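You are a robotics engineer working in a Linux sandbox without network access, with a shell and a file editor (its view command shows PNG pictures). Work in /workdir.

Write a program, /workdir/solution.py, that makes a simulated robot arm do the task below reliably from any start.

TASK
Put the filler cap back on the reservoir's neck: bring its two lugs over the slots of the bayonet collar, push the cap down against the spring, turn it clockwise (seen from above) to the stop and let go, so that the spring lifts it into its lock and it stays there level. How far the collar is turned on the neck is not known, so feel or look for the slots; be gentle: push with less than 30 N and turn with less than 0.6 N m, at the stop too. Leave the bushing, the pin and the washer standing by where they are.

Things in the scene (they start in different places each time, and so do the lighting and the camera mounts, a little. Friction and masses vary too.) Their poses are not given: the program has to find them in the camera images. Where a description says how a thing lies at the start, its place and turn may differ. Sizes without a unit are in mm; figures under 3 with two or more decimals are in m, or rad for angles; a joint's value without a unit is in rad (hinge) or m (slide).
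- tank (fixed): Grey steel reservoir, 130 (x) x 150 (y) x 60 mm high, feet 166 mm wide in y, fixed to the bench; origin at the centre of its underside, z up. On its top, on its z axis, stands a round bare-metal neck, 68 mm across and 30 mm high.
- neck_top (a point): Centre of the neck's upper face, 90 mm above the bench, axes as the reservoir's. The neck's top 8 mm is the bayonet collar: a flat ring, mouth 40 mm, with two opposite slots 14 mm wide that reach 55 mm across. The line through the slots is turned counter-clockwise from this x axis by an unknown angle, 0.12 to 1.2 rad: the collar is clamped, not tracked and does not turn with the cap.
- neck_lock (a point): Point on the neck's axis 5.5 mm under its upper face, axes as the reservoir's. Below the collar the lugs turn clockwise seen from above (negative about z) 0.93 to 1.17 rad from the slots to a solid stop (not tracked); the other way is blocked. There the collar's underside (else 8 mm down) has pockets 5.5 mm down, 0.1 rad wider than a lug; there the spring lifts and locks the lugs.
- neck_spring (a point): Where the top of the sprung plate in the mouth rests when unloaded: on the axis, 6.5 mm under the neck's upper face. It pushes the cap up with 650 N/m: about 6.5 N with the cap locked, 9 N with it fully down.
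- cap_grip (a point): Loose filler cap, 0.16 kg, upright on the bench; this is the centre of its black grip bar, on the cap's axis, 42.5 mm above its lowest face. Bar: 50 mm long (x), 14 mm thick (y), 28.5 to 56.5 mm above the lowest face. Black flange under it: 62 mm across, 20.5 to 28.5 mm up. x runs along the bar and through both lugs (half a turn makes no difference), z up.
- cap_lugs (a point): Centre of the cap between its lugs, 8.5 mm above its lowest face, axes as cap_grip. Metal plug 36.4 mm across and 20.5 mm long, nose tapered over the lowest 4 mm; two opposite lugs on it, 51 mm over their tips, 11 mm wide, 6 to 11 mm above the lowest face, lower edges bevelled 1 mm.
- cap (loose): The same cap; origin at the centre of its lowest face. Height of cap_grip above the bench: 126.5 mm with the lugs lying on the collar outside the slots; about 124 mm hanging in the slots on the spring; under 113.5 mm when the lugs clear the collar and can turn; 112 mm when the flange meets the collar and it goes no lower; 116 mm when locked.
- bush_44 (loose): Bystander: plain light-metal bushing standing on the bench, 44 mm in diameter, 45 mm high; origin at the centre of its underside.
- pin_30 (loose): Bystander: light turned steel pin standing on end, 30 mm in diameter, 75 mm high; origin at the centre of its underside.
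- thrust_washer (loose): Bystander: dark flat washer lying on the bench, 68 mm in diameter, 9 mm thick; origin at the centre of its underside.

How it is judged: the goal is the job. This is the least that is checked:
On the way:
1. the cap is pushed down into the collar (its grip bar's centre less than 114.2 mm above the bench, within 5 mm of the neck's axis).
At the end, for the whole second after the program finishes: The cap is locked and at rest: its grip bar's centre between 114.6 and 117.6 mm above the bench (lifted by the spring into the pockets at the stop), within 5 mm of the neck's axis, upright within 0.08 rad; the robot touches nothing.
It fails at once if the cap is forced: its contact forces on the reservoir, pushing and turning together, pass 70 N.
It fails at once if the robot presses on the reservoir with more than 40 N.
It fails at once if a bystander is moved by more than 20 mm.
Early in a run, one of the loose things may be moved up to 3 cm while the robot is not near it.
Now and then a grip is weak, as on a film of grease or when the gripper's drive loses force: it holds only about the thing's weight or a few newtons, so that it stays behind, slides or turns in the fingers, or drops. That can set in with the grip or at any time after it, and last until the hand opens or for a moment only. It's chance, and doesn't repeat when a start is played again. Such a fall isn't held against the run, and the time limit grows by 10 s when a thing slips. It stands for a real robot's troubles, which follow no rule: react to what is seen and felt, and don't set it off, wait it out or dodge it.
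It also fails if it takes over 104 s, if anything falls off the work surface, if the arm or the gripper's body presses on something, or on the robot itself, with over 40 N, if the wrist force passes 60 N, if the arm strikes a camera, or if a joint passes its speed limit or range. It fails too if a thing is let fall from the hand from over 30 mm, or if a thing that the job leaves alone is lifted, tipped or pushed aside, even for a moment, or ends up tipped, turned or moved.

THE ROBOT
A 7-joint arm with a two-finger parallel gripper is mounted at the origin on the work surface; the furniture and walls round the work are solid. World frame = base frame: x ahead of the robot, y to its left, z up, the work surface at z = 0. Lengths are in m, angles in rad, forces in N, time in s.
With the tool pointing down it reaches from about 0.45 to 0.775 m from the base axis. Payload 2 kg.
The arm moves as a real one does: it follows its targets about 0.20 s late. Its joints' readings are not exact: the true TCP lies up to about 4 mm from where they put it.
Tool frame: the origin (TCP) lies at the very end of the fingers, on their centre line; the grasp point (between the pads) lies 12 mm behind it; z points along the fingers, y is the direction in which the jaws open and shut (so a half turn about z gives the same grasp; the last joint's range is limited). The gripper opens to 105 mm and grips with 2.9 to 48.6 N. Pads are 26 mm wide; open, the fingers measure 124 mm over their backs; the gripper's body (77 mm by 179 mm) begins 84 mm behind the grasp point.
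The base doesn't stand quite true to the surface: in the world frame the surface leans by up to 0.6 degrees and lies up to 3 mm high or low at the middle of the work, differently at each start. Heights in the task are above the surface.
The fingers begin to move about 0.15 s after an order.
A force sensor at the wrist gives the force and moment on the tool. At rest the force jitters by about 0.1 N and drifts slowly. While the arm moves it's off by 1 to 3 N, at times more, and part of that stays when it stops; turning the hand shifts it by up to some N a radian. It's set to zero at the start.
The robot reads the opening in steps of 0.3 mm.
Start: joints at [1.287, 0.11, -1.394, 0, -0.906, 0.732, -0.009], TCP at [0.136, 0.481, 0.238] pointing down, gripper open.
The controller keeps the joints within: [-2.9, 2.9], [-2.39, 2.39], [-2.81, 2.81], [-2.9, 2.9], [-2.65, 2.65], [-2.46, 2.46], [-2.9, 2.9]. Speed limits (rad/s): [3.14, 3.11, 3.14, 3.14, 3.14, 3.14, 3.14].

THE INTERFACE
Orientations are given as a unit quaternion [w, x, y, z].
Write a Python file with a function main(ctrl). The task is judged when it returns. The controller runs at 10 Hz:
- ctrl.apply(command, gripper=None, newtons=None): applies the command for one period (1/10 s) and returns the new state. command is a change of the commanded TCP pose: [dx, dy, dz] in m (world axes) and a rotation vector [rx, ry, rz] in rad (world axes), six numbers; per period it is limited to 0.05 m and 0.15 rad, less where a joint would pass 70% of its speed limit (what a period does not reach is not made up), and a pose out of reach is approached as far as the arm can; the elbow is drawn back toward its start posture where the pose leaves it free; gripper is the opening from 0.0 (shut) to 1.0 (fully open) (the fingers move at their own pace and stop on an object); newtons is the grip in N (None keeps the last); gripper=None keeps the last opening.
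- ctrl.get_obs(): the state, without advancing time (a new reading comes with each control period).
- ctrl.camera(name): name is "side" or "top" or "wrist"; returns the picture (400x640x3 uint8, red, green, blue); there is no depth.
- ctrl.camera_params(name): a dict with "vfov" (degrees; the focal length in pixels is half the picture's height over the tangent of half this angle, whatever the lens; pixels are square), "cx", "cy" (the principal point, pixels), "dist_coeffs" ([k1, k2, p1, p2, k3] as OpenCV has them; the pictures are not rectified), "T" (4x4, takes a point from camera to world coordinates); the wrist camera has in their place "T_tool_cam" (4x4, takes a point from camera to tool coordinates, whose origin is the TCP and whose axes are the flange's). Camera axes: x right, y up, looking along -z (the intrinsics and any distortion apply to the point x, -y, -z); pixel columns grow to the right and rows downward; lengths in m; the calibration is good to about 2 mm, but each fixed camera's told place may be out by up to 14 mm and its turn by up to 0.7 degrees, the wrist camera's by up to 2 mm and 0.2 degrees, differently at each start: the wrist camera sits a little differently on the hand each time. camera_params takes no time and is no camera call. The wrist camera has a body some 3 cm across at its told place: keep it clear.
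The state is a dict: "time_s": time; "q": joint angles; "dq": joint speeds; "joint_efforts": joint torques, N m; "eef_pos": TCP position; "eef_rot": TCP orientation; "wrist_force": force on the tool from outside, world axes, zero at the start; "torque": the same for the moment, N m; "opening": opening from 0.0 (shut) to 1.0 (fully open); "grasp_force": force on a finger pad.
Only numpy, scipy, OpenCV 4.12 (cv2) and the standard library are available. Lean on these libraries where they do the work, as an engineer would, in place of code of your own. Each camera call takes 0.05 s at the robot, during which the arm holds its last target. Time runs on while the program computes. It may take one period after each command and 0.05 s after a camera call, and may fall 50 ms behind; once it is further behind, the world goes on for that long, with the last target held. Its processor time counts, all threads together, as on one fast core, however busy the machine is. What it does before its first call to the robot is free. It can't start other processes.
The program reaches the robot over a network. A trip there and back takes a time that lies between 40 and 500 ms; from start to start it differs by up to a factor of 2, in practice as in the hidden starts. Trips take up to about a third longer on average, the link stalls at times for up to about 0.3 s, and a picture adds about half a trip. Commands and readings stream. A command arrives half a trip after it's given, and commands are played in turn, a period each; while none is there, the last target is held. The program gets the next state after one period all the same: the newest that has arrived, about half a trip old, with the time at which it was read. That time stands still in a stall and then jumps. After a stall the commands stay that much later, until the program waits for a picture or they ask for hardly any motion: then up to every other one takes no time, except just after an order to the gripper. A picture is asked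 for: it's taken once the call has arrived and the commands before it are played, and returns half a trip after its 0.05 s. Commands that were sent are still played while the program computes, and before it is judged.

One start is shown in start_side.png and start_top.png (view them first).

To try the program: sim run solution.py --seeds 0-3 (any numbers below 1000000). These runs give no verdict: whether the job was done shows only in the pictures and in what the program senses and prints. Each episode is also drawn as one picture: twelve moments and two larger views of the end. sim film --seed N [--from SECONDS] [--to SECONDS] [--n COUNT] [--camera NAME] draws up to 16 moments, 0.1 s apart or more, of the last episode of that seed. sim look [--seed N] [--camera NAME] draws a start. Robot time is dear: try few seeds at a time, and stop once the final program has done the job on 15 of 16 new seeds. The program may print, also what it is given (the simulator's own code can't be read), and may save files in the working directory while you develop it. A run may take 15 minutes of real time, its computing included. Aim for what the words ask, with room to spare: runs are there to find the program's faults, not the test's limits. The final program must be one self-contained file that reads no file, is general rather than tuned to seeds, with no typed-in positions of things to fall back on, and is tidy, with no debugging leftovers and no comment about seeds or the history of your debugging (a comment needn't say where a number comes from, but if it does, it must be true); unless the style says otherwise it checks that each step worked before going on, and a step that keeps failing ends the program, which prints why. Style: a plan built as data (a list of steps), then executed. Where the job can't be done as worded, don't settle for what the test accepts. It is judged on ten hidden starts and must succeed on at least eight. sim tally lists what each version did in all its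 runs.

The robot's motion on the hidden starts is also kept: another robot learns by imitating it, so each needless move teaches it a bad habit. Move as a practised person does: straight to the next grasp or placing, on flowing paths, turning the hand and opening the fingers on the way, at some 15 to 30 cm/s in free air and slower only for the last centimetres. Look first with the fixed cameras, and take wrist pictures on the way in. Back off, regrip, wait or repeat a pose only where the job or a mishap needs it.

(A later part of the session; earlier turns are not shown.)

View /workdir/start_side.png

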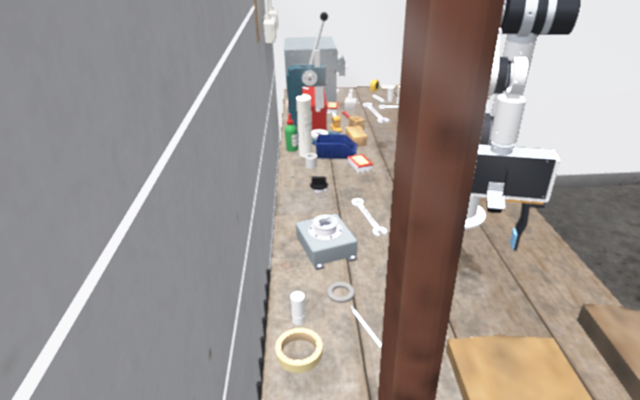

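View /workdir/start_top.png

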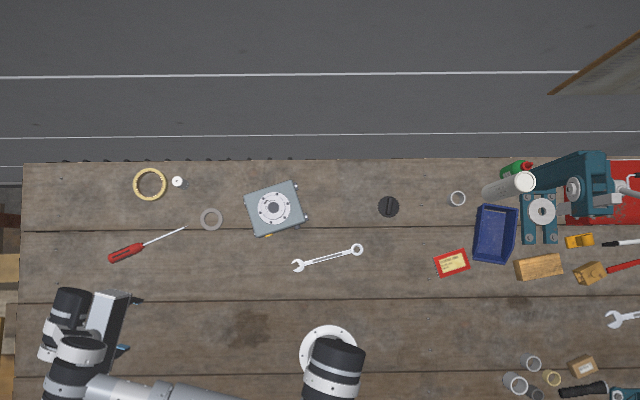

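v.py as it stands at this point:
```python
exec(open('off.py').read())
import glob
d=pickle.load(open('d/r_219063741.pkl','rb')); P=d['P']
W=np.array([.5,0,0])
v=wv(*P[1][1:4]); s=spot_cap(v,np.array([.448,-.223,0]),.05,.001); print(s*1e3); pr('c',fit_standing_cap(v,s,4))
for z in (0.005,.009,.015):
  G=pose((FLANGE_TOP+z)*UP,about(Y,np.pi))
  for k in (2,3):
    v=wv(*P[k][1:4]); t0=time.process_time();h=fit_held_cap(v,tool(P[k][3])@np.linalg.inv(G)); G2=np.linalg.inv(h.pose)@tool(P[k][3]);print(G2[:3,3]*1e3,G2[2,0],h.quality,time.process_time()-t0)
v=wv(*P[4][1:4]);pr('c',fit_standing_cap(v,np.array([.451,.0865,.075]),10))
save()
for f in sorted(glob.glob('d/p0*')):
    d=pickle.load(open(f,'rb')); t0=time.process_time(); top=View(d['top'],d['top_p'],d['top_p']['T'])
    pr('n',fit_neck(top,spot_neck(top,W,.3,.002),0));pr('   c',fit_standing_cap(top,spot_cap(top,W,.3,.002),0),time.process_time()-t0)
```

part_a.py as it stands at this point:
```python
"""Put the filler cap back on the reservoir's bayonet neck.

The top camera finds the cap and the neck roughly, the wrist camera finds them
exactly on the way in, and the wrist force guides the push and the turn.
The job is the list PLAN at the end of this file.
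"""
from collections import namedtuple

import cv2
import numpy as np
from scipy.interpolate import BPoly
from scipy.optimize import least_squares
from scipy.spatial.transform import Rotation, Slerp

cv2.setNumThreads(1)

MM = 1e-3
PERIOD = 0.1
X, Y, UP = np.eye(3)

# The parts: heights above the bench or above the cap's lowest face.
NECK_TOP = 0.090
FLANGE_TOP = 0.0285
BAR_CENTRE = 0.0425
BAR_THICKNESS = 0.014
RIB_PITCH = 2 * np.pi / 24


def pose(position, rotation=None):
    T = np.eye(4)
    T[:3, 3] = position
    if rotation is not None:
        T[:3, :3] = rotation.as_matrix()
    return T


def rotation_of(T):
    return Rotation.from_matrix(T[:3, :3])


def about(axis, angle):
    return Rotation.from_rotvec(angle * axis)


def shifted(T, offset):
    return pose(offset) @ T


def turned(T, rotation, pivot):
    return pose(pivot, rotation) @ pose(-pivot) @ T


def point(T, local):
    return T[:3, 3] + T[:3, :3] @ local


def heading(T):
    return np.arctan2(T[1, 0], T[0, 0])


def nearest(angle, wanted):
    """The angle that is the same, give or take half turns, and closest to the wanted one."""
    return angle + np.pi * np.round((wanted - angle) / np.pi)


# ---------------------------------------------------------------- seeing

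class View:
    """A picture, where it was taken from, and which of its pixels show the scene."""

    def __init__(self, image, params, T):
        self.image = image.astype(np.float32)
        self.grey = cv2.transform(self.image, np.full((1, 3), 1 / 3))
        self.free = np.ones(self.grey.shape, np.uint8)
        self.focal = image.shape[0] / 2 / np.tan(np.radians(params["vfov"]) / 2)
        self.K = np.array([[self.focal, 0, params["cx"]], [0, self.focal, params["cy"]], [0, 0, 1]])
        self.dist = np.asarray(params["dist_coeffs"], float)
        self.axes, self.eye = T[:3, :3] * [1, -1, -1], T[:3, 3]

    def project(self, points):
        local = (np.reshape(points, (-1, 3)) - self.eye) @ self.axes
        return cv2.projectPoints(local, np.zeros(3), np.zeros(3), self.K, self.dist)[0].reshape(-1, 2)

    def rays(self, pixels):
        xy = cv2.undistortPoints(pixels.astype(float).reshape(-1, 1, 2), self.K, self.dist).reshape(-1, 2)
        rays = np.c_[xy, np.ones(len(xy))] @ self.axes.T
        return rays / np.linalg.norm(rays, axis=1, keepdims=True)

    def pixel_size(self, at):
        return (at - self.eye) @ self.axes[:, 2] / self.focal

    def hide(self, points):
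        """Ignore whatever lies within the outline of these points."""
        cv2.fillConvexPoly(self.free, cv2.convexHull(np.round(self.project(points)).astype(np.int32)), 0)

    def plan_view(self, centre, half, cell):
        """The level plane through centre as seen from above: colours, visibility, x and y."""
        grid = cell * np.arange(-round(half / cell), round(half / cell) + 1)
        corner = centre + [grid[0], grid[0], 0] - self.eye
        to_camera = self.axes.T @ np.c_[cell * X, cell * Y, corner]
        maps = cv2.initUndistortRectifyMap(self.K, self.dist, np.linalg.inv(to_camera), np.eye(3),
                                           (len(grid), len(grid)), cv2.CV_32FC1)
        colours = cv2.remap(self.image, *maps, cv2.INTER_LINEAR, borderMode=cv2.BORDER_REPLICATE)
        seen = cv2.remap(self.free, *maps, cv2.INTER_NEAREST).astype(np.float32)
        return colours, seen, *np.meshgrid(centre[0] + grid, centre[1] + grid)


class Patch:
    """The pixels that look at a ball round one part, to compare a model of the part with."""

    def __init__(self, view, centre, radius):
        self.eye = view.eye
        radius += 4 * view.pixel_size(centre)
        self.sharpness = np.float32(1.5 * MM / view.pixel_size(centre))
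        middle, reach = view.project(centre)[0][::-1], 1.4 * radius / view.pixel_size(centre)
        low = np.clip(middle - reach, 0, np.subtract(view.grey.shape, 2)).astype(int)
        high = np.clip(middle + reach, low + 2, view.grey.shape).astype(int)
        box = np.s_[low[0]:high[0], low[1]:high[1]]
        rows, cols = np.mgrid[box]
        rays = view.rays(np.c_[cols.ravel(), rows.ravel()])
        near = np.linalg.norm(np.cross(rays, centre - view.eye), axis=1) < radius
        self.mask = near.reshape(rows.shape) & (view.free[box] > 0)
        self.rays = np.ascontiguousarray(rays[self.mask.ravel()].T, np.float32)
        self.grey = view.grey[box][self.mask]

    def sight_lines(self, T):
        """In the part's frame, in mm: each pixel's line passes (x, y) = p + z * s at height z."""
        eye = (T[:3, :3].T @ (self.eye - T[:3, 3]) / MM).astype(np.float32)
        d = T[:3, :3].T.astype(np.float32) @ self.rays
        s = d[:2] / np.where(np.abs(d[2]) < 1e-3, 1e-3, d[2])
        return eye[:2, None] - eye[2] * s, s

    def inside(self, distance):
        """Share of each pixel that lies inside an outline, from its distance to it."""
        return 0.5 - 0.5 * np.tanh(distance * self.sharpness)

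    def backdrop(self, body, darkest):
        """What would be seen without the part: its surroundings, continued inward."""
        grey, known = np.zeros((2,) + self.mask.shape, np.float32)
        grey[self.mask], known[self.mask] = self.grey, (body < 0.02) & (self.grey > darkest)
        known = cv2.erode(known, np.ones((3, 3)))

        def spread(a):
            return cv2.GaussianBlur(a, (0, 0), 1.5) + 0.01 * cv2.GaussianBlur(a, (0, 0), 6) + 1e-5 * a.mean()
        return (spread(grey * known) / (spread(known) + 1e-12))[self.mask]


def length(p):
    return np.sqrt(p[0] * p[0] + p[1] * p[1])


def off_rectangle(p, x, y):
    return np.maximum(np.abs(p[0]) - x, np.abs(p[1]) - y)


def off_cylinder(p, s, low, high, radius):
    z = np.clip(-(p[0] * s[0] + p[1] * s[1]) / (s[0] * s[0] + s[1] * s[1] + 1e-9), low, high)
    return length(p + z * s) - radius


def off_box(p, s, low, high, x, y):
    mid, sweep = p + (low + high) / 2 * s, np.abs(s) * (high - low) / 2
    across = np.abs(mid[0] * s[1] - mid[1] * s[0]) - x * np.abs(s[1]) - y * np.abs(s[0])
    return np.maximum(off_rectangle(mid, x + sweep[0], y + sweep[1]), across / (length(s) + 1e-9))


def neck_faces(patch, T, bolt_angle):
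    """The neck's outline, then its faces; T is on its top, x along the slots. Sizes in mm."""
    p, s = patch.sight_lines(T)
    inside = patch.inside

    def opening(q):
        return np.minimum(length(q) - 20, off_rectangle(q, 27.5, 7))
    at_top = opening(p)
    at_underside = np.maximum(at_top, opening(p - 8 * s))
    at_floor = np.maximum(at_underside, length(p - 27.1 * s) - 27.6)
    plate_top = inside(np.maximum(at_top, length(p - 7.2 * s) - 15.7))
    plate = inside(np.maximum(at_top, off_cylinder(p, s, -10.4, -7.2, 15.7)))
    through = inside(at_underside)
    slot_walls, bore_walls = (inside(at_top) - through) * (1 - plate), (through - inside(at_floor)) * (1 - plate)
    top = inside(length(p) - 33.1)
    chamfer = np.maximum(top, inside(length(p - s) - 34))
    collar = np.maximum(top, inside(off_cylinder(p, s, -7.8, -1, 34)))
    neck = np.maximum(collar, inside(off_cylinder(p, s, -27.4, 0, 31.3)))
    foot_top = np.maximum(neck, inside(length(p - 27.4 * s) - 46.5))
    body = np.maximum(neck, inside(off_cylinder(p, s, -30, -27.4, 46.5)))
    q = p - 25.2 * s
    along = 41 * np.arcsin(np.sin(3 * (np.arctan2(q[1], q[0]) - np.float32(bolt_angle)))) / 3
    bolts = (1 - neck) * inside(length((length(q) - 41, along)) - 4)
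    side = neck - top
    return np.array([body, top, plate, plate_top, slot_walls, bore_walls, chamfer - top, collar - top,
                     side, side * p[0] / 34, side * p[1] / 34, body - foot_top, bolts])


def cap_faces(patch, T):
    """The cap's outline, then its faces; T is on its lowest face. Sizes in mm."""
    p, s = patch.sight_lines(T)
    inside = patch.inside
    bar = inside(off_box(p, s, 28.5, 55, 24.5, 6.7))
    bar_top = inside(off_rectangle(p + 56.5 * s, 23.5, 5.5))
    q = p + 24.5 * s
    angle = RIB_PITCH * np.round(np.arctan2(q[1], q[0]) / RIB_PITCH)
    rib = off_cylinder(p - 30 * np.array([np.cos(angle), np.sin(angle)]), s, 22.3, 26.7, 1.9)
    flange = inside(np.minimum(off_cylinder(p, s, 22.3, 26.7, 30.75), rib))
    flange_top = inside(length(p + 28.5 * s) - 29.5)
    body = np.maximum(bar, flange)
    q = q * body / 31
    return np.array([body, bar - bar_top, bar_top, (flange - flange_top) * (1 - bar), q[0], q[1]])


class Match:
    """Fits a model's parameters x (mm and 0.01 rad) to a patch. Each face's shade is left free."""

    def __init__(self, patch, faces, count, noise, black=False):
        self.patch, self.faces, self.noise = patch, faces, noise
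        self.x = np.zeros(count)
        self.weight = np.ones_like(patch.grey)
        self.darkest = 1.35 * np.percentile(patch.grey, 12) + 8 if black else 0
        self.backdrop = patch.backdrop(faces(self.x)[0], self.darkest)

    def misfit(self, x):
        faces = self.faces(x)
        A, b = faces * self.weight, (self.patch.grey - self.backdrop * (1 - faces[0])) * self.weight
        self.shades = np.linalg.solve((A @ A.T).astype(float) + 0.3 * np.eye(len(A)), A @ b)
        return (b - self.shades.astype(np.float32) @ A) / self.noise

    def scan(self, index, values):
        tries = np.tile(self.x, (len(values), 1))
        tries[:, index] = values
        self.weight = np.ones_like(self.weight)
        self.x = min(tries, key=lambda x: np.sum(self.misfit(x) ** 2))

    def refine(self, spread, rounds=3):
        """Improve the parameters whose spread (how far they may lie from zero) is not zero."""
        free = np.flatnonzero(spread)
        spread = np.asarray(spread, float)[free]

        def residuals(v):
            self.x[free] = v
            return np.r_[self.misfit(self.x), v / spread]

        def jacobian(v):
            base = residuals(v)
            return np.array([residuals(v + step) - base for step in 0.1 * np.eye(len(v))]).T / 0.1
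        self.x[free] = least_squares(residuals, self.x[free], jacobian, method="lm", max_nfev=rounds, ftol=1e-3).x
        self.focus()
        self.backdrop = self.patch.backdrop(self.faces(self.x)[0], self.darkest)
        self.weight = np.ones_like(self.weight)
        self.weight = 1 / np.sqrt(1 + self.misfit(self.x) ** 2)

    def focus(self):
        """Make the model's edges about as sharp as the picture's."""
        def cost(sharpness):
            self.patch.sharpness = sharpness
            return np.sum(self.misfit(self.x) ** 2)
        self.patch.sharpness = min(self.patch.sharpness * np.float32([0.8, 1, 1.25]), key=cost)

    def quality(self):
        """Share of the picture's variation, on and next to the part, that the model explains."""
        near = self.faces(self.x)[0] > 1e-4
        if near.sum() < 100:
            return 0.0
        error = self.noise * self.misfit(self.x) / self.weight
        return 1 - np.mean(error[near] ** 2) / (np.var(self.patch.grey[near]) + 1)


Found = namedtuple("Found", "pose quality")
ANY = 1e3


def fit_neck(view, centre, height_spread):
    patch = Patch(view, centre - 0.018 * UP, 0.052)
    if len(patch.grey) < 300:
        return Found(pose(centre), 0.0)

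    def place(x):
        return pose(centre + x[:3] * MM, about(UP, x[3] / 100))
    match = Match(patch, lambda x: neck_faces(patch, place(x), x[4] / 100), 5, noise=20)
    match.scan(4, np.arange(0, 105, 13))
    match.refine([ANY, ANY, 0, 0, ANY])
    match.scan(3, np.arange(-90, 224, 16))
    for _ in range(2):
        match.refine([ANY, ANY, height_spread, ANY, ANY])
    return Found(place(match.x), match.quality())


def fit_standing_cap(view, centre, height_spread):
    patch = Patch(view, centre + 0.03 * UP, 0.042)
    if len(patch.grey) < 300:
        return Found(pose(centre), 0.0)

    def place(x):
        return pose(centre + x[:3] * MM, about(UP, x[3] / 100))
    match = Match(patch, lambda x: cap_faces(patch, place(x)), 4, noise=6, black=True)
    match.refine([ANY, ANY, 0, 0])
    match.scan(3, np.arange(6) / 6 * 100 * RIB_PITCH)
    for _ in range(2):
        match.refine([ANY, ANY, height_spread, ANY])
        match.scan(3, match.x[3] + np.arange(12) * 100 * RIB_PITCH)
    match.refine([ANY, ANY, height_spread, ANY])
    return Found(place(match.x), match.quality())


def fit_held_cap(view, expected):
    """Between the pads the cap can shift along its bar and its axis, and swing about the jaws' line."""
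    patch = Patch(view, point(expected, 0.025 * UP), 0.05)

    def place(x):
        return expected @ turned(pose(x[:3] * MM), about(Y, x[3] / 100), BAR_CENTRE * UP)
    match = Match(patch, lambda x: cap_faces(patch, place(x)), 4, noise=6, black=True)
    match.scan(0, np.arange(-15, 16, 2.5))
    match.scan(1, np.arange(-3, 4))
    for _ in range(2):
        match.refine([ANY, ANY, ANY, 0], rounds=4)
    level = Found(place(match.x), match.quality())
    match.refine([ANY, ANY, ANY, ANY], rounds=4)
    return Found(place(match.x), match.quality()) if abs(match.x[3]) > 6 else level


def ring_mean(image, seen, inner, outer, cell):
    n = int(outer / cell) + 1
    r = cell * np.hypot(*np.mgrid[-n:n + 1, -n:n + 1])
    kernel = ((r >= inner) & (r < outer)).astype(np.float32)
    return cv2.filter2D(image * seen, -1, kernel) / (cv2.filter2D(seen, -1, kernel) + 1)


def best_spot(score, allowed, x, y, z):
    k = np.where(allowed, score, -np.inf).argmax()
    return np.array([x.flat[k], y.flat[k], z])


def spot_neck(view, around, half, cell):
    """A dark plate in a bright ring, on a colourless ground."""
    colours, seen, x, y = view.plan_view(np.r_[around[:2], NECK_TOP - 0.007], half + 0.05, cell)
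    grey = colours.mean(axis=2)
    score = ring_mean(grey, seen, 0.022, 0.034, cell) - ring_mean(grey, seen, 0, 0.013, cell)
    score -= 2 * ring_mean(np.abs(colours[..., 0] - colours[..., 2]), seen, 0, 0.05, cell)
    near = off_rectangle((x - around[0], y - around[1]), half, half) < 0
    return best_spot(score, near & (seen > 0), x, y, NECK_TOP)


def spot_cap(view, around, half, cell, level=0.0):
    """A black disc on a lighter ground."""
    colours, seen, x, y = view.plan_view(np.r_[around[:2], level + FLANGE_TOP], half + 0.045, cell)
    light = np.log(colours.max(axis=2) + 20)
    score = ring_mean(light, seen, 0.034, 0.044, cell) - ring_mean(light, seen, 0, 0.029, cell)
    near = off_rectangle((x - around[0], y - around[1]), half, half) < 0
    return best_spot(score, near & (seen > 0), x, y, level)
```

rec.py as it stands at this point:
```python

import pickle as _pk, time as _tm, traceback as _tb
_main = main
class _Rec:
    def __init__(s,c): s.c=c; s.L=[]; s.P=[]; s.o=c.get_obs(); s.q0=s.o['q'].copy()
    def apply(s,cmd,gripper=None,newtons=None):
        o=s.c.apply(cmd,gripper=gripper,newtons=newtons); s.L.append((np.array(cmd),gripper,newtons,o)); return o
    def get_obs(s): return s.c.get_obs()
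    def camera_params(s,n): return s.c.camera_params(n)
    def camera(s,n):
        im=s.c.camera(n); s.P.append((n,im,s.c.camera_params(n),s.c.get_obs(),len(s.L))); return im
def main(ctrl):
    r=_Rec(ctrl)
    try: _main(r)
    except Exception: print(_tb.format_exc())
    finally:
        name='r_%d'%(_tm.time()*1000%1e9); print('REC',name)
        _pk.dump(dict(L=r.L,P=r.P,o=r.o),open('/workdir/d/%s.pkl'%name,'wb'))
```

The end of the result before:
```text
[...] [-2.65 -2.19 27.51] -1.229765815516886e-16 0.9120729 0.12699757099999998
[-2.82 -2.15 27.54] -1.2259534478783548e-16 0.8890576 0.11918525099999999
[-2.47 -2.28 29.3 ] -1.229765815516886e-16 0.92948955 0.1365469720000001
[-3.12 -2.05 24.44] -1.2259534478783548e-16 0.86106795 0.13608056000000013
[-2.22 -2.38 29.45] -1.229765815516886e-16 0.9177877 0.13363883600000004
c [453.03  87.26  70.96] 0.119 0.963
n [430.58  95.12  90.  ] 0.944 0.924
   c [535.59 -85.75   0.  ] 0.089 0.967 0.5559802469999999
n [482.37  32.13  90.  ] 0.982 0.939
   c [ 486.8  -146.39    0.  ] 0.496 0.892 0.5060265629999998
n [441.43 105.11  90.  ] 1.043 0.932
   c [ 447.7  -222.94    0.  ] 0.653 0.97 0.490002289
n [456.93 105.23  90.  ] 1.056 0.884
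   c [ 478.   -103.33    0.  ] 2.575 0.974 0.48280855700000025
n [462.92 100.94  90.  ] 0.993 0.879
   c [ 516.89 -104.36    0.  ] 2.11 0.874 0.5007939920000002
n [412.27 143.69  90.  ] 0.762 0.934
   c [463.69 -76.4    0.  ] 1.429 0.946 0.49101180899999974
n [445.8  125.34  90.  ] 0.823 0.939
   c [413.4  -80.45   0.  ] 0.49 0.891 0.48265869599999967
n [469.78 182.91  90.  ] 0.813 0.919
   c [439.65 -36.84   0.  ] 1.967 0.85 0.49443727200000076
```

```bash
cd /workdir; python - <<'E'
s=open('part_a.py').read()
s=s.replace("place(x), x[4] / 100)","place(x), (x[4] - x[3]) / 100)")
s=s.replace("    flange_top = inside(length(p + 28.5 * s) - 29.5)\n","").replace("(flange - flange_top) * (1 - bar), ","")
open('part_a.py','w').write(s)
E
OMP_NUM_THREADS=1 python v.py
```

View /workdir/d/o.png

```text
[ 478. -254.    0.]
c [ 479.13 -255.09   -0.26] 0.638 0.973
[ 1.8  -2.44 33.94] -1.2259534478783548e-16 0.9533731 0.12873451699999994
[ 2.78 -2.61 36.66] -1.229765815516886e-16 0.9694428 0.13213825999999995
[ 2.37 -2.57 35.53] -1.2259534478783548e-16 0.95626783 0.11749861799999994
[ 2.8  -2.61 36.69] -1.229765815516886e-16 0.970205 0.1271391449999999
[ 2.11 -2.49 35.28] -1.2259534478783548e-16 0.9548782 0.11527767099999986
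[ 2.82 -2.61 36.74] -1.229765815516886e-16 0.9705065 0.137370137
c [453.04  87.26  71.01] 0.119 0.963
n [430.58  95.14  90.  ] 0.349 0.94
   c [535.54 -85.77   0.  ] 0.086 0.963 0.5375566330000001
n [482.36  32.13  90.  ] 0.982 0.939
   c [ 487.01 -146.3     0.  ] 0.49 0.73 0.47400872399999994
n [441.43 105.11  90.  ] 1.04 0.932
   c [ 447.71 -222.95    0.  ] 0.657 0.97 0.485025587
n [457.02 105.27  90.  ] 0.118 0.934
   c [ 478.01 -103.31    0.  ] 2.575 0.972 0.4671048009999996
n [462.89 100.95  90.  ] 0.001 0.933
   c [ 516.89 -104.55    0.  ] 2.114 0.789 0.49846145500000016
n [412.27 143.72  90.  ] 0.761 0.934
   c [463.68 -76.42   0.  ] 1.429 0.942 0.4844947719999997
n [445.78 125.33  90.  ] 0.78 0.941
   c [413.36 -80.59   0.  ] 0.491 0.802 0.4869361430000003
n [469.78 182.92  90.  ] 0.815 0.919
   c [439.65 -37.08   0.  ] 1.966 0.745 0.48399844900000044
```

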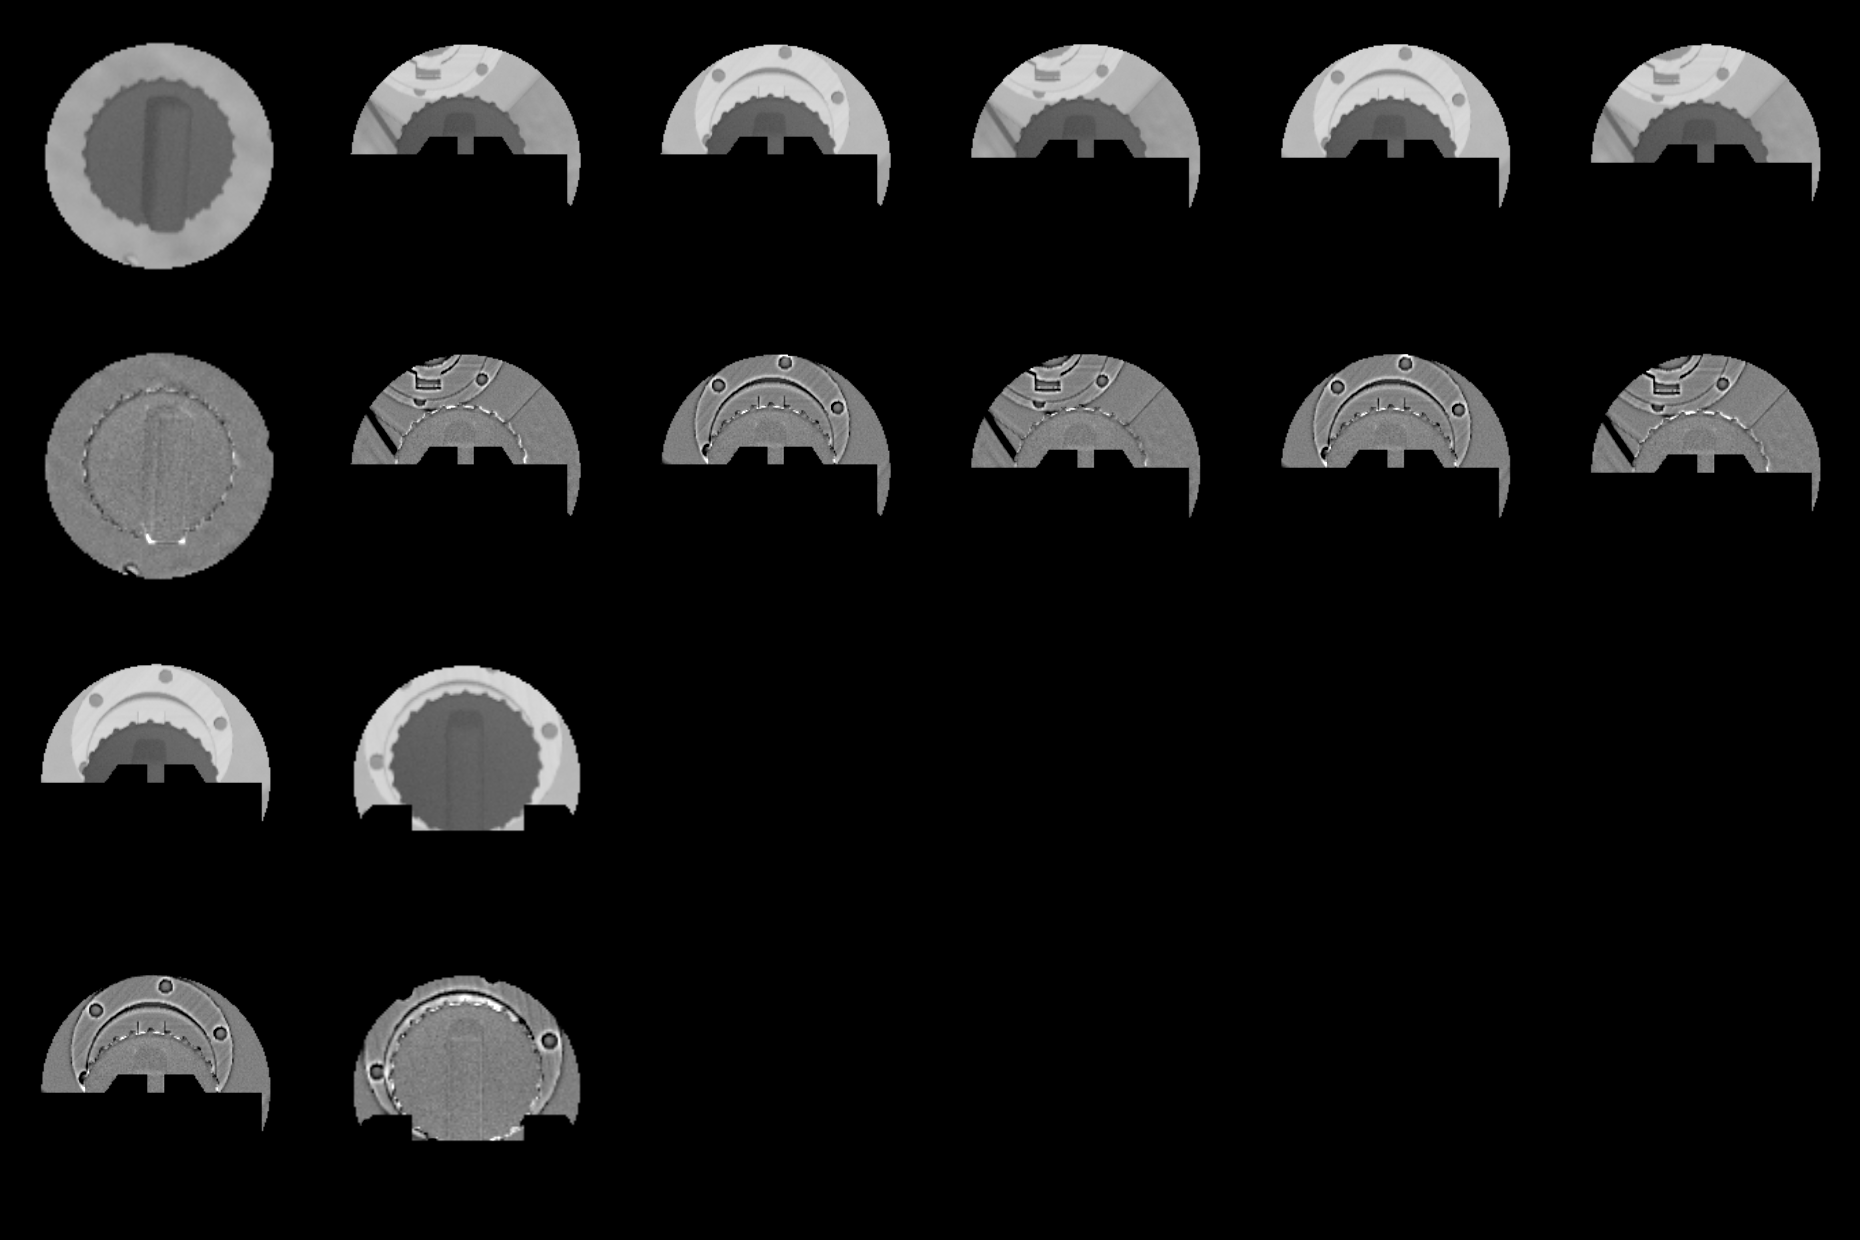

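```bash
cd /workdir; python - <<'E'
s=open('part_a.py').read()
s=s.replace("self.darkest = 1.35 * np.percentile(patch.grey, 12) + 8 if black else 0","dark, light = np.percentile(patch.grey, [12, 80])\n        self.darkest = min(1.35 * dark + 8, (dark + light) / 2) if black else 0")
s=s.replace('''    match = Match(patch, lambda x: cap_faces(patch, place(x)), 4, noise=6, black=True)
    match.scan(0,''','''    match = Match(patch, lambda x: cap_faces(patch, place(x)), 4, noise=15, black=True)
    match.scan(0,''')
s=s.replace("match.refine([ANY, ANY, ANY, 0], rounds=4)","match.refine([ANY, ANY, ANY, 0], rounds=6)")
s=s.replace("from collections import namedtuple","from collections import Counter, namedtuple")
open('part_a.py','w').write(s)
E
cat > part_b.py <<'E'
# ---------------------------------------------------------------- moving

FULL_OPENING = 0.105
WALL_LIMIT = 0.608      # the hand stays short of this x: the wall behind the bench is at 0.62
SENSOR = -0.205 * UP    # the force sensor, in the tool frame

# Corners of the gripper's body and of the wrist camera, in the tool frame.
HAND = np.array([[x, y, z] for x in (-0.0385, 0.0385) for y in (-0.0895, 0.0895) for z in (-0.096, -0.18)]
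                + [[-0.1, y, z] for y in (-0.017, 0.017) for z in (-0.16, -0.195)])

# What the wrist camera sees of the hand: a bracket and the body (pixels), and the two parts
# of each finger as (distance outward from its pad, z in the tool frame).
HAND_IN_PICTURE = (np.s_[247:, 220:390], np.s_[342:, :])
FINGER = (((-0.003, 0), (0.009, 0), (-0.003, -0.03), (0.014, -0.03)),
          ((-0.003, -0.03), (0.014, -0.03), (0.025, -0.05), (0.03, -0.08), (-0.003, -0.08)))


class Mishap(Exception):
    """A step did not work."""


def past_wall_limit(T):
    return max(0.0, (HAND @ T[0, :3]).max() + T[0, 3] - WALL_LIMIT)


def clear_of_wall(T):
    return shifted(T, -past_wall_limit(T) * X)


def path(start, goal, via, speed, gentle):
    """Poses, one a period, along a curve that bends toward the via points and round the robot's base.

    The hand has done its turning before the end; the last `gentle` metres are slow.
    """
    knots = np.array([start[:3, 3], *via, goal[:3, 3]])
    polar = np.c_[length(knots.T), np.arctan2(knots[:, 1], knots[:, 0]), knots[:, 2]]
    curve = BPoly(polar[:, None], [0, 1])
    turn = Slerp([0, 1], Rotation.concatenate([rotation_of(start), rotation_of(goal)]))

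    def sample(u):
        r, azimuth, z = curve(u).T
        share = np.minimum(u / 0.85, 1)
        return np.c_[r * np.cos(azimuth), r * np.sin(azimuth), z], turn(share ** 2 * (3 - 2 * share))
    u = np.linspace(0, 1, 201)
    points, turns = sample(u)
    ds = np.hypot(np.linalg.norm(np.diff(points, axis=0), axis=1), 0.2 * (turns[1:] * turns[:-1].inv()).magnitude())
    ds += 1e-9
    done = np.cumsum(ds) - ds / 2
    left = ds.sum() - done
    v = np.minimum(speed, np.sqrt(np.minimum.reduce([1.2 * done, 0.8 * left,
                                                     0.04 ** 2 + 0.8 * np.maximum(left - gentle, 0)])))
    t = np.r_[0, np.cumsum(ds / v)]
    times = np.linspace(0, t[-1], int(np.ceil(t[-1] / PERIOD)) + 1)[1:]
    points, turns = sample(np.interp(times, t, u))
    return [clear_of_wall(pose(p, turns[i])) for i, p in enumerate(points)]


class Arm:
    """The robot: its commanded pose (target), its newest readings, and its cameras."""

    def __init__(self, ctrl):
        self.ctrl = ctrl
        self.read(ctrl.get_obs())
        self.target = self.pose
        self.fresh = True

    def read(self, obs):
        self.time = obs["time_s"]
        self.pose = pose(obs["eef_pos"], Rotation.from_quat(obs["eef_rot"], scalar_first=True))
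        self.wrench = np.r_[obs["wrist_force"], obs["torque"]]
        self.opening = obs["opening"] * FULL_OPENING
        self.grip = obs["grasp_force"]

    def step(self, target, opening=None, newtons=None):
        turn = (rotation_of(target) * rotation_of(self.target).inv()).as_rotvec()
        time, position = self.time, self.pose[:3, 3]
        self.read(self.ctrl.apply(np.r_[target[:3, 3] - self.target[:3, 3], turn],
                                  gripper=opening and opening / FULL_OPENING, newtons=newtons))
        self.target = target
        self.fresh = self.time > time + 0.02
        self.velocity = (self.pose[:3, 3] - position) / max(self.time - time, 0.02)

    def move(self, goal, via=(), speed=0.28, gentle=0.0, opening=None, watch=None):
        at_start = self.wrench[:3]
        for target in path(self.target, goal, via, speed, gentle):
            self.step(target, opening)
            opening = None
            if np.linalg.norm(self.wrench[:3] - at_start) > 18:
                self.step(self.pose)
                raise Mishap("the hand ran into something")
            if watch:
                watch()

    def wait(self, condition, seconds):
        """Hold still until a new reading meets the condition; tells whether one did in time."""
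        end = self.time + seconds
        while self.time < end:
            self.step(self.target)
            if self.fresh and condition():
                return True
        return False

    def settle(self):
        def arrived():
            error = np.linalg.inv(self.target) @ self.pose
            return np.linalg.norm(error[:3, 3]) < 0.003 and rotation_of(error).magnitude() < 0.01
        if not self.wait(arrived, 1.5):
            self.target = self.pose

    def top_view(self):
        params = self.ctrl.camera_params("top")
        return View(self.ctrl.camera("top"), params, params["T"])

    def wrist_view(self):
        self.settle()
        image, params = self.ctrl.camera("wrist"), self.ctrl.camera_params("wrist")
        self.read(self.ctrl.get_obs())
        view = View(image, params, self.pose @ params["T_tool_cam"])
        for region in HAND_IN_PICTURE:
            view.free[region] = 0
        for side in (-1, 1):
            for part in FINGER:
                view.hide([point(self.pose, [x, side * (self.opening / 2 + y), z])
                           for x in (-0.013, 0.013) for y, z in part])
        return view


# ---------------------------------------------------------------- the job

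SURVEY_CENTRE, SURVEY_HALF = np.array([0.55, 0.0]), 0.36    # the bench within reach, ahead of the robot
SLOT_MIDRANGE = 0.66
TANK_TOP = 0.060
CAP_WEIGHT = 1.6
TIP_GAP = 0.005         # between the finger tips and the flange
JAWS_OPEN = 0.040
PAD_WIDTH = 0.026
CARRY_GRIP = 25
TURN_GRIP = 15          # so light that the bar prises the pads apart at about 0.4 N m

# Height of the cap's lowest face, from the neck's top.
IN_SLOTS, LOCKED, FULLY_DOWN = -0.0085, -0.0165, -0.0205
EARLIEST_STOP, LATEST_STOP = 0.93, 1.17


class Job:
    """What is known so far. Poses of the cap are of its lowest face, with x toward the wrist camera."""

    def __init__(self, ctrl):
        self.arm = Arm(ctrl)
        self.home = self.arm.pose
        self.neck = None        # its top, x along the slots
        self.neck_seen_close = False
        self.cap = None         # where it was last known to be
        self.hold = None        # the hand's pose in the cap's frame
        self.unloaded = None    # the wrist's reading with the cap hanging free
        self.stop = None        # how far from the slots the stop was felt

    def in_hand(self, hand):
        return hand @ np.linalg.inv(self.hold)

    def depth(self):
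        return self.in_hand(self.arm.pose)[2, 3] - self.neck[2, 3]

    def twist(self, cap):
        """How far the cap is turned clockwise from the slots."""
        return nearest(heading(self.neck) - heading(cap), 0.5)

    def load(self):
        """Force on the held cap, and the torque on it about its axis."""
        wrench = self.arm.wrench - self.unloaded
        lever = point(self.arm.pose, SENSOR) - self.in_hand(self.arm.pose)[:3, 3]
        return wrench[:3], wrench[5] + np.cross(lever, wrench[:3])[2]

    def cap_in_neck(self):
        offset = self.cap[:3, 3] - self.neck[:3, 3]
        return self.neck_seen_close and length(offset) < 0.008 and offset[2] < IN_SLOTS + 0.0015

    def check_held(self):
        if self.arm.opening < BAR_THICKNESS - 0.004:
            raise Mishap("the cap slipped out of the fingers")
        self.cap = self.in_hand(self.arm.pose)


def upright(T, wanted_heading):
    return pose(T[:3, 3], about(UP, nearest(heading(T), wanted_heading)))


def grasp_pose(cap):
    """The hand on the bar, leaning back as far as the wall demands, and its pose in the cap's frame."""
    straight = cap @ pose((FLANGE_TOP + TIP_GAP) * UP, about(Y, np.pi))
    for lean in np.arange(0, 0.5, 0.01):
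        hand = shifted(turned(straight, about(Y, -lean), point(cap, BAR_CENTRE * UP)), 0.018 * lean * UP)
        if not past_wall_limit(hand):
            break
    # The pads will tip the cap square to themselves.
    jaws = hand[:3, 1]
    axis = UP - jaws[2] * jaws
    axis /= np.linalg.norm(axis)
    tip = Rotation.align_vectors(axis, UP)[0]
    return hand, np.linalg.inv(turned(cap, tip, point(cap, BAR_CENTRE * UP))) @ hand


def survey(job):
    """Find the neck, its slots and the cap roughly, with the top camera."""
    view = job.arm.top_view()
    if not job.neck_seen_close:
        neck = fit_neck(view, spot_neck(view, SURVEY_CENTRE, SURVEY_HALF, 0.003), 0)
        if neck.quality < 0.6:
            raise Mishap("the neck is not to be seen")
        job.neck = upright(neck.pose, SLOT_MIDRANGE)
    cap = fit_standing_cap(view, spot_cap(view, SURVEY_CENTRE, SURVEY_HALF, 0.003), 0)
    if cap.quality < 0.4:
        raise Mishap("the cap is not to be seen")
    job.cap = cap.pose


def camera_heading(job):
    """Of the two ways to hold the bar, the one that needs less turning, within the wrist's range."""
    return np.clip(heading(job.neck), 0.3, 0.9) - (0.6 if job.cap_in_neck() else 0)


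def find_cap(job):
    """Come in over the cap, opening the fingers, and find it exactly."""
    arm = job.arm
    expected = upright(job.cap, camera_heading(job))
    goal = grasp_pose(expected)[0] @ pose([0.015, 0, -0.09])
    start, end = arm.target[:3, 3], goal[:3, 3]
    via = [np.r_[start[:2], max(start[2], end[2])]]
    if length(end - start) > 0.15:
        middle = (start + end) / 2
        via = [np.r_[middle[:2] * 0.45 / length(middle), max(start[2], end[2], NECK_TOP + 0.13)]]
    arm.move(goal, via, opening=JAWS_OPEN)
    view = arm.wrist_view()
    levels = [0, job.neck[2, 3] + LOCKED + 0.004, TANK_TOP]
    for level in sorted(levels, key=lambda z: abs(z - expected[2, 3])):
        cap = fit_standing_cap(view, spot_cap(view, expected[:3, 3], 0.12, 0.0015, level), 5)
        if cap.quality > 0.9:
            job.cap = upright(cap.pose, heading(expected))
            return
    raise Mishap("no standing cap under the hand")


def grasp(job):
    """Come down along the fingers and close them on the bar."""
    arm = job.arm
    hand, job.hold = grasp_pose(job.cap)
    arm.move(hand, [point(hand, -0.06 * UP), point(hand, -0.04 * UP)], speed=0.2, gentle=0.01)
    job.unloaded = arm.wrench - np.r_[CAP_WEIGHT * UP, 0, 0, 0]
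    arm.step(hand, opening=0.0, newtons=CARRY_GRIP)
    gripped = arm.wait(lambda: arm.grip > 0.6 * CARRY_GRIP and arm.opening < BAR_THICKNESS + 0.001, 1.3)
    if not gripped or arm.opening < BAR_THICKNESS - 0.002:
        raise Mishap(f"no firm grip on the bar (opening {arm.opening / MM:.1f} mm, {arm.grip:.1f} N)")


def carry(job):
    """Lift the cap and bring it beside the mouth, turned to the slots, where the camera sees both."""
    arm = job.arm
    side = 1 if job.cap[1, 3] > job.neck[1, 3] + 0.02 else -1
    goal = shifted(job.neck, 0.055 * side * Y - 0.02 * job.neck[:3, 0] + 0.022 * UP) @ job.hold
    start = arm.target[:3, 3]
    rise = max(goal[2, 3] - start[2], 0) * UP
    arm.move(goal, [start + rise / 2, start + rise], speed=0.24, watch=job.check_held)


def aim(job):
    """Measure the cap in the hand and the neck in one picture, so that the camera's errors cancel."""
    arm = job.arm
    view = arm.wrist_view()
    job.check_held()
    cap = fit_held_cap(view, job.cap)
    if cap.quality < 0.8:
        raise Mishap("the cap does not sit in the fingers as it should")
    job.hold = np.linalg.inv(cap.pose) @ arm.pose
    view.hide([point(cap.pose, [0.034 * np.cos(a), 0.034 * np.sin(a), z])
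               for a in np.linspace(0, 2 * np.pi, 24) for z in (0.02, 0.03)])
    neck = fit_neck(view, spot_neck(view, job.neck[:3, 3], 0.045, 0.001), 4)
    if neck.quality < 0.85:
        job.neck = upright(neck.pose, heading(job.neck)) if neck.quality > 0.6 else job.neck
        raise Mishap("the neck is not seen clearly")
    job.neck, job.neck_seen_close = upright(neck.pose, SLOT_MIDRANGE), True


def lower(job):
    """Bring the cap's nose just over the mouth."""
    arm = job.arm
    goal = shifted(job.neck, 0.002 * UP) @ job.hold
    arm.move(goal, [np.r_[goal[:2, 3], arm.target[2, 3]]], speed=0.15, gentle=0.008, watch=job.check_held)


def give_way(force):
    """A sideways step that yields to the sideways force."""
    size = length(force)
    return np.r_[force[:2], 0] / max(size, 1e-6) * np.clip(0.05 * (size - 1.5), 0, 0.4) * MM


def push(job):
    """Push the cap down until its flange meets the collar.

    The target is never more than a little under the newest reading; that bounds the force
    however late the readings come.
    """
    arm = job.arm
    end = arm.time + 10
    while arm.time < end:
        job.check_held()
        if job.depth() > -0.001:
            job.unloaded = (job.unloaded + 2 * arm.wrench) / 3
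        force, _ = job.load()
        if arm.fresh and (force[2] > 19 or force[2] > 13 and arm.velocity[2] > -0.0012):
            break
        if job.depth() < FULLY_DOWN - TIP_GAP - 0.008:
            raise Mishap("the cap meets nothing")
        lead = arm.pose[2, 3] - arm.target[2, 3]
        down = np.clip(0.0033 - lead, 0, 0.001)
        arm.step(shifted(arm.target, give_way(force) * arm.fresh - down * UP))
    if job.depth() > FULLY_DOWN + 0.004:
        raise Mishap(f"the cap jams {(job.depth() - FULLY_DOWN) / MM:.0f} mm short of fully down")


def turn(job):
    """Turn clockwise, with the flange just touching, until the stop is felt."""
    arm = job.arm
    shut = arm.opening
    bottom = arm.pose[2, 3]
    arm.step(shifted(arm.target, (bottom - 0.0018 - arm.target[2, 3]) * UP), newtons=TURN_GRIP)
    rate, end = 0.0, arm.time + 8
    while arm.time < end:
        job.check_held()
        force, torque = job.load()
        prised = (arm.opening - shut) / PAD_WIDTH
        reached, ordered = job.twist(job.cap), job.twist(job.in_hand(arm.target))
        if torque > 0.27 or prised > 0.06:
            job.stop = reached - prised
            if job.stop < EARLIEST_STOP - 0.12:
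                raise Mishap(f"the cap sticks after {job.stop:.2f} rad")
            if torque < 0.2:
                raise Mishap("the cap turns in the fingers")
            return
        if reached > LATEST_STOP + 0.15:
            break
        limit = max(min(reached + 0.3, EARLIEST_STOP - 0.04), reached + 0.06)
        rate = np.clip(limit - ordered, 0, min(rate + 0.02, 0.08, 0.02 + 0.4 * max(limit - ordered - 0.04, 0)))
        excess = force[2] - 10.5
        rise = np.clip(0.025 * excess if excess > -4 else -0.5, -0.5, 0.4) * MM
        if arm.pose[2, 3] - arm.target[2, 3] > 0.003:
            rise = max(rise, 0)
        axis = point(arm.target, [np.linalg.inv(job.hold)[0, 3], 0, np.linalg.inv(job.hold)[2, 3]])
        target = turned(arm.target, about(UP, -rate), axis)
        arm.step(shifted(target, (give_way(force) + rise * UP) * arm.fresh))
    raise Mishap("no stop is felt")


def open_fingers(job):
    arm = job.arm
    arm.step(arm.target, opening=JAWS_OPEN)
    if not arm.wait(lambda: arm.opening > BAR_THICKNESS + 0.006, 1.5):
        raise Mishap("the fingers do not open")


def release(job):
    """Ease off at the stop, let the spring lift the lugs into their pockets, and let go."""
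    arm = job.arm
    cap = job.in_hand(arm.target)
    goal = turned(arm.target, about(UP, job.twist(cap) - job.stop), cap[:3, 3])
    goal[2, 3] = arm.pose[2, 3] + 0.0015
    arm.move(goal, speed=0.02)
    open_fingers(job)


def check_lock(job):
    """Draw the hand back and see that the cap stays at the stop, at the height of the lock."""
    arm = job.arm
    arm.move(arm.target @ pose([0.01, 0, -0.07]), [point(arm.target, -0.05 * UP)], speed=0.2)
    view = arm.wrist_view()
    cap = fit_standing_cap(view, spot_cap(view, job.neck[:3, 3], 0.02, 0.001, job.neck[2, 3] + LOCKED), 5)
    height, twist = cap.pose[2, 3] - job.neck[2, 3], job.twist(cap.pose)
    print(f"cap {-height / MM:.1f} mm down in the neck, turned {twist:.2f} rad; stop felt at {job.stop:.2f} rad")
    if cap.quality < 0.85 or abs(height - LOCKED) > 0.004 or twist < job.stop - 0.13:
        raise Mishap("the cap is not locked")


def let_go(job):
    """Take the load off the spring, if the cap presses on it, and open the fingers."""
    arm = job.arm
    arm.step(arm.pose)
    for _ in range(25):
        if arm.opening < BAR_THICKNESS - 0.004 or job.load()[0][2] < 3:
            break
        arm.step(shifted(arm.target, 0.0006 * UP))
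    open_fingers(job)


def stand_back(job):
    """Clear the top camera's view."""
    arm = job.arm
    arm.move(job.home, [np.r_[arm.target[:2, 3], job.home[2, 3]]])
    arm.settle()


def cap_outside_neck(job):
    return not job.cap_in_neck()


# After a mishap the step's remedy is run and the plan goes on from the step named in `resume`.
Step = namedtuple("Step", "name action remedy resume only_if", defaults=[None])
TRIES = 4

PLAN = [
    Step("survey", survey, None, "survey"),
    Step("find cap", find_cap, stand_back, "survey"),
    Step("grasp", grasp, open_fingers, "find cap"),
    Step("carry", carry, open_fingers, "find cap", cap_outside_neck),
    Step("aim", aim, None, "carry", cap_outside_neck),
    Step("lower", lower, None, "carry", cap_outside_neck),
    Step("push", push, None, "carry"),
    Step("turn", turn, let_go, "find cap"),
    Step("release", release, None, "release"),
    Step("check lock", check_lock, None, "find cap"),
]


def main(ctrl):
    job = Job(ctrl)
    names = [step.name for step in PLAN]
    failures = Counter()
    index = 0
    while index < len(PLAN):
        step = PLAN[index]
        index += 1
        if step.only_if and not step.only_if(job):
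            continue
        try:
            step.action(job)
        except Mishap as mishap:
            failures[step.name] += 1
            print(f"{job.arm.time:.1f} s, {step.name}: {mishap}")
            if failures[step.name] >= TRIES:
                print(f"giving up: '{step.name}' failed {TRIES} times")
                return
            if step.remedy:
                step.remedy(job)
            index = names.index(step.resume)
    print(f"cap locked after {job.arm.time:.1f} s")
E
cat > rec.py <<'E'

import pickle as _pk, time as _tm, traceback as _tb
_main = main
_EV=[]
class _Rec:
    def __init__(s,c): s.c=c; s.L=[]; s.P=[]; s.o=c.get_obs()
    def apply(s,cmd,gripper=None,newtons=None):
        o=s.c.apply(cmd,gripper=gripper,newtons=newtons); s.L.append((np.array(cmd),gripper,newtons,o)); return o
    def get_obs(s): return s.c.get_obs()
    def camera_params(s,n): return s.c.camera_params(n)
    def camera(s,n):
        im=s.c.camera(n); s.P.append((n,im,s.c.camera_params(n),s.c.get_obs(),len(s.L))); return im
def _wf(f):
    def g(*a,**k):
        r=f(*a,**k); T=r.pose
        print('   ',f.__name__,(T[:3,3]*1e3).round(1),'h%.3f tilt%.2f q%.3f'%(heading(T)%np.pi,np.arccos(min(1,T[2,2])),r.quality)); return r
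    return g
for _n in [n for n in list(globals()) if n.startswith('fit_')]: globals()[_n]=_wf(globals()[_n])
def main(ctrl):
    r=_Rec(ctrl)
    def wrap(s):
        def g(job):
            i=len(r.L); t=job.arm.time
            try: return s.action(job)
            finally:
                _EV.append((s.name,i,len(r.L),{k:np.array(v) for k,v in vars(job).items() if k!='arm' and v is not None}))
                m=''
                if s.name=='aim': m='hold %s'%(job.hold[:3,3]*1e3).round(1)
                if s.name in('push','turn','release') and len(r.L)>i:
                    W=np.array([np.r_[l[3]['wrist_force'],l[3]['torque']] for l in r.L[i:]])-job.unloaded
                    m='depth %.1f Fz %.1f..%.1f Flat %.1f Tz %.2f off %s'%(job.depth()*1e3,W[:,2].min(),W[:,2].max(),np.hypot(W[:,0],W[:,1]).max(),abs(W[:,5]).max(),(job.in_hand(job.arm.target)[:2,3]*1e3-job.neck[:2,3]*1e3).round(1))
                if m or s.name in('grasp','find cap','carry'): print('  ',s.name,'%.1f-%.1f'%(t,job.arm.time),m)
        return s._replace(action=g)
    PLAN[:]=[wrap(s) for s in PLAN]
    try: _main(r)
    except Exception: print(_tb.format_exc())
    finally:
        name='r_%d'%(_tm.time()*1000%1e9); print('REC',name)
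        _pk.dump(dict(L=r.L,P=r.P,o=r.o,EV=_EV),open('/workdir/d/%s.pkl'%name,'wb'))
E
cat > lg.py <<'E'
import pickle,sys
exec(open('part_a.py').read())
np.set_printoptions(suppress=True,linewidth=170)
d=pickle.load(open('d/%s.pkl'%sys.argv[1],'rb'))
tool=lambda o: pose(o["eef_pos"], Rotation.from_quat(o["eef_rot"], scalar_first=True))
T=tool(d['o']); TT=[]
for c,*_ in d['L']: T=pose(T[:3,3]+c[:3],Rotation.from_rotvec(c[3:])*rotation_of(T)); TT.append(T)
for name,i,j,J in d['EV']:
    if name.split()[0] not in sys.argv[2:]: continue
    for k in range(i,j):
        o=d['L'][k][3]; H=np.linalg.inv(J['hold']) if 'hold' in J else np.eye(4); a,b=TT[k]@H,tool(o)@H; n=J['neck']; w=np.r_[o['wrist_force'],o['torque']]-J.get('unloaded',0)
        print(name[:5],'%.2f'%o['time_s'],((a-n)[:3,3]*1e3).round(1),((b-n)[:3,3]*1e3).round(2),'%.3f %.3f'%(heading(n)-heading(a),heading(n)-heading(b)),w[:3].round(1),'%.2f o%.1f g%.1f'%(w[5],o['opening']*105,o['grasp_force']),d['L'][k][1:3] if d['L'][k][1:3]!=(None,None) else '')
E
cat > mk <<'E'
cd /workdir; cat part_a.py part_b.py > solution.py; cat solution.py rec.py > dev.py
E
sh mk; sim run dev.py --seeds 1-2
```

```text
seed 1: ran (27.87 s, 0.78 s of it while the program computed)
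  peaks (forces smoothed over 0.04 s; joint_speed as a share of its limit): {'wrist_N': 20.94, 'joint_speed': 0.19}
  printed:
        fit_neck [441.4 105.1  90. ] h1.041 tilt0.00 q0.932
        fit_standing_cap [ 447.7 -223.     0. ] h0.657 tilt0.00 q0.970
        fit_standing_cap [ 479.1 -255.2   -0.5] h0.638 tilt0.00 q0.970
       find cap 0.0-4.7 
       grasp 4.7-6.5 
       carry 6.5-7.2 
    7.2 s, carry: the cap slipped out of the fingers
        fit_standing_cap [ 4.754e+02 -2.510e+02 -4.000e-01] h0.681 tilt0.00 q0.973
       find cap 7.7-9.3 
       grasp 9.3-11.1 
       carry 11.1-13.1 
        fit_held_cap [429.3  34.  112.5] h1.040 tilt0.00 q0.948
        fit_neck [451.3  86.2  88.9] h1.013 tilt0.00 q0.975
       aim 13.1-13.7 hold [ 0.2 -2.6 33.6]
       push 14.9-19.5 depth -19.0 Fz -0.5..15.2 Flat 3.9 Tz 0.04 off [-0.2 -0.1]
       turn 19.5-24.0 depth -19.1 Fz 10.0..21.7 Flat 5.1 Tz 0.32 off [1.6 0.6]
       release 24.0-25.1 depth -19.4 Fz 1.9..10.5 Flat 5.4 Tz 0.36 off [1.6 0.6]
        fit_standing_cap [453.8  89.   72.8] h2.998 tilt0.00 q0.954
    cap 16.0 mm down in the neck, turned 1.16 rad; stop felt at 1.15 rad
    cap locked after 26.4 s
    REC r_219741591
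seed 2: ran (21.87 s, 0.82 s of it while the program computed)
  peaks (forces smoothed over 0.04 s; joint_speed as a share of its limit): {'wrist_N': 21.42, 'joint_speed': 0.26}
  printed:
        fit_neck [457.  105.3  90. ] h0.118 tilt0.00 q0.934
        fit_standing_cap [ 478.  -103.3    0. ] h2.575 tilt0.00 q0.972
        fit_standing_cap [482.3 -97.2  -1.8] h2.551 tilt0.00 q0.922
       find cap 0.0-4.6 
       grasp 4.6-6.4 
       carry 6.4-8.1 
        fit_held_cap [436.9  48.  111.9] h0.118 tilt0.00 q0.954
        fit_neck [446.4 100.3  89.1] h0.110 tilt0.00 q0.960
       aim 8.1-8.8 hold [ 0.5 -0.7 34.2]
       push 9.9-14.3 depth -19.5 Fz -0.3..14.6 Flat 3.2 Tz 0.02 off [-0.1 -0. ]
       turn 14.3-17.8 depth -19.7 Fz 8.5..22.6 Flat 6.4 Tz 0.42 off [-1.4 -0. ]
       release 17.8-18.9 depth -20.8 Fz 1.6..8.8 Flat 2.9 Tz 0.52 off [-1.4 -0. ]
        fit_standing_cap [447.  102.1  72.4] h2.226 tilt0.00 q0.919
    cap 16.7 mm down in the neck, turned 1.02 rad; stop felt at 1.03 rad
    cap locked after 20.4 s
    REC r_219724141
seed 1 drawn, picture: /workdir/pics/film_14_1.png
seed 2 drawn, picture: /workdir/pics/film_14_2.png
2 run
```

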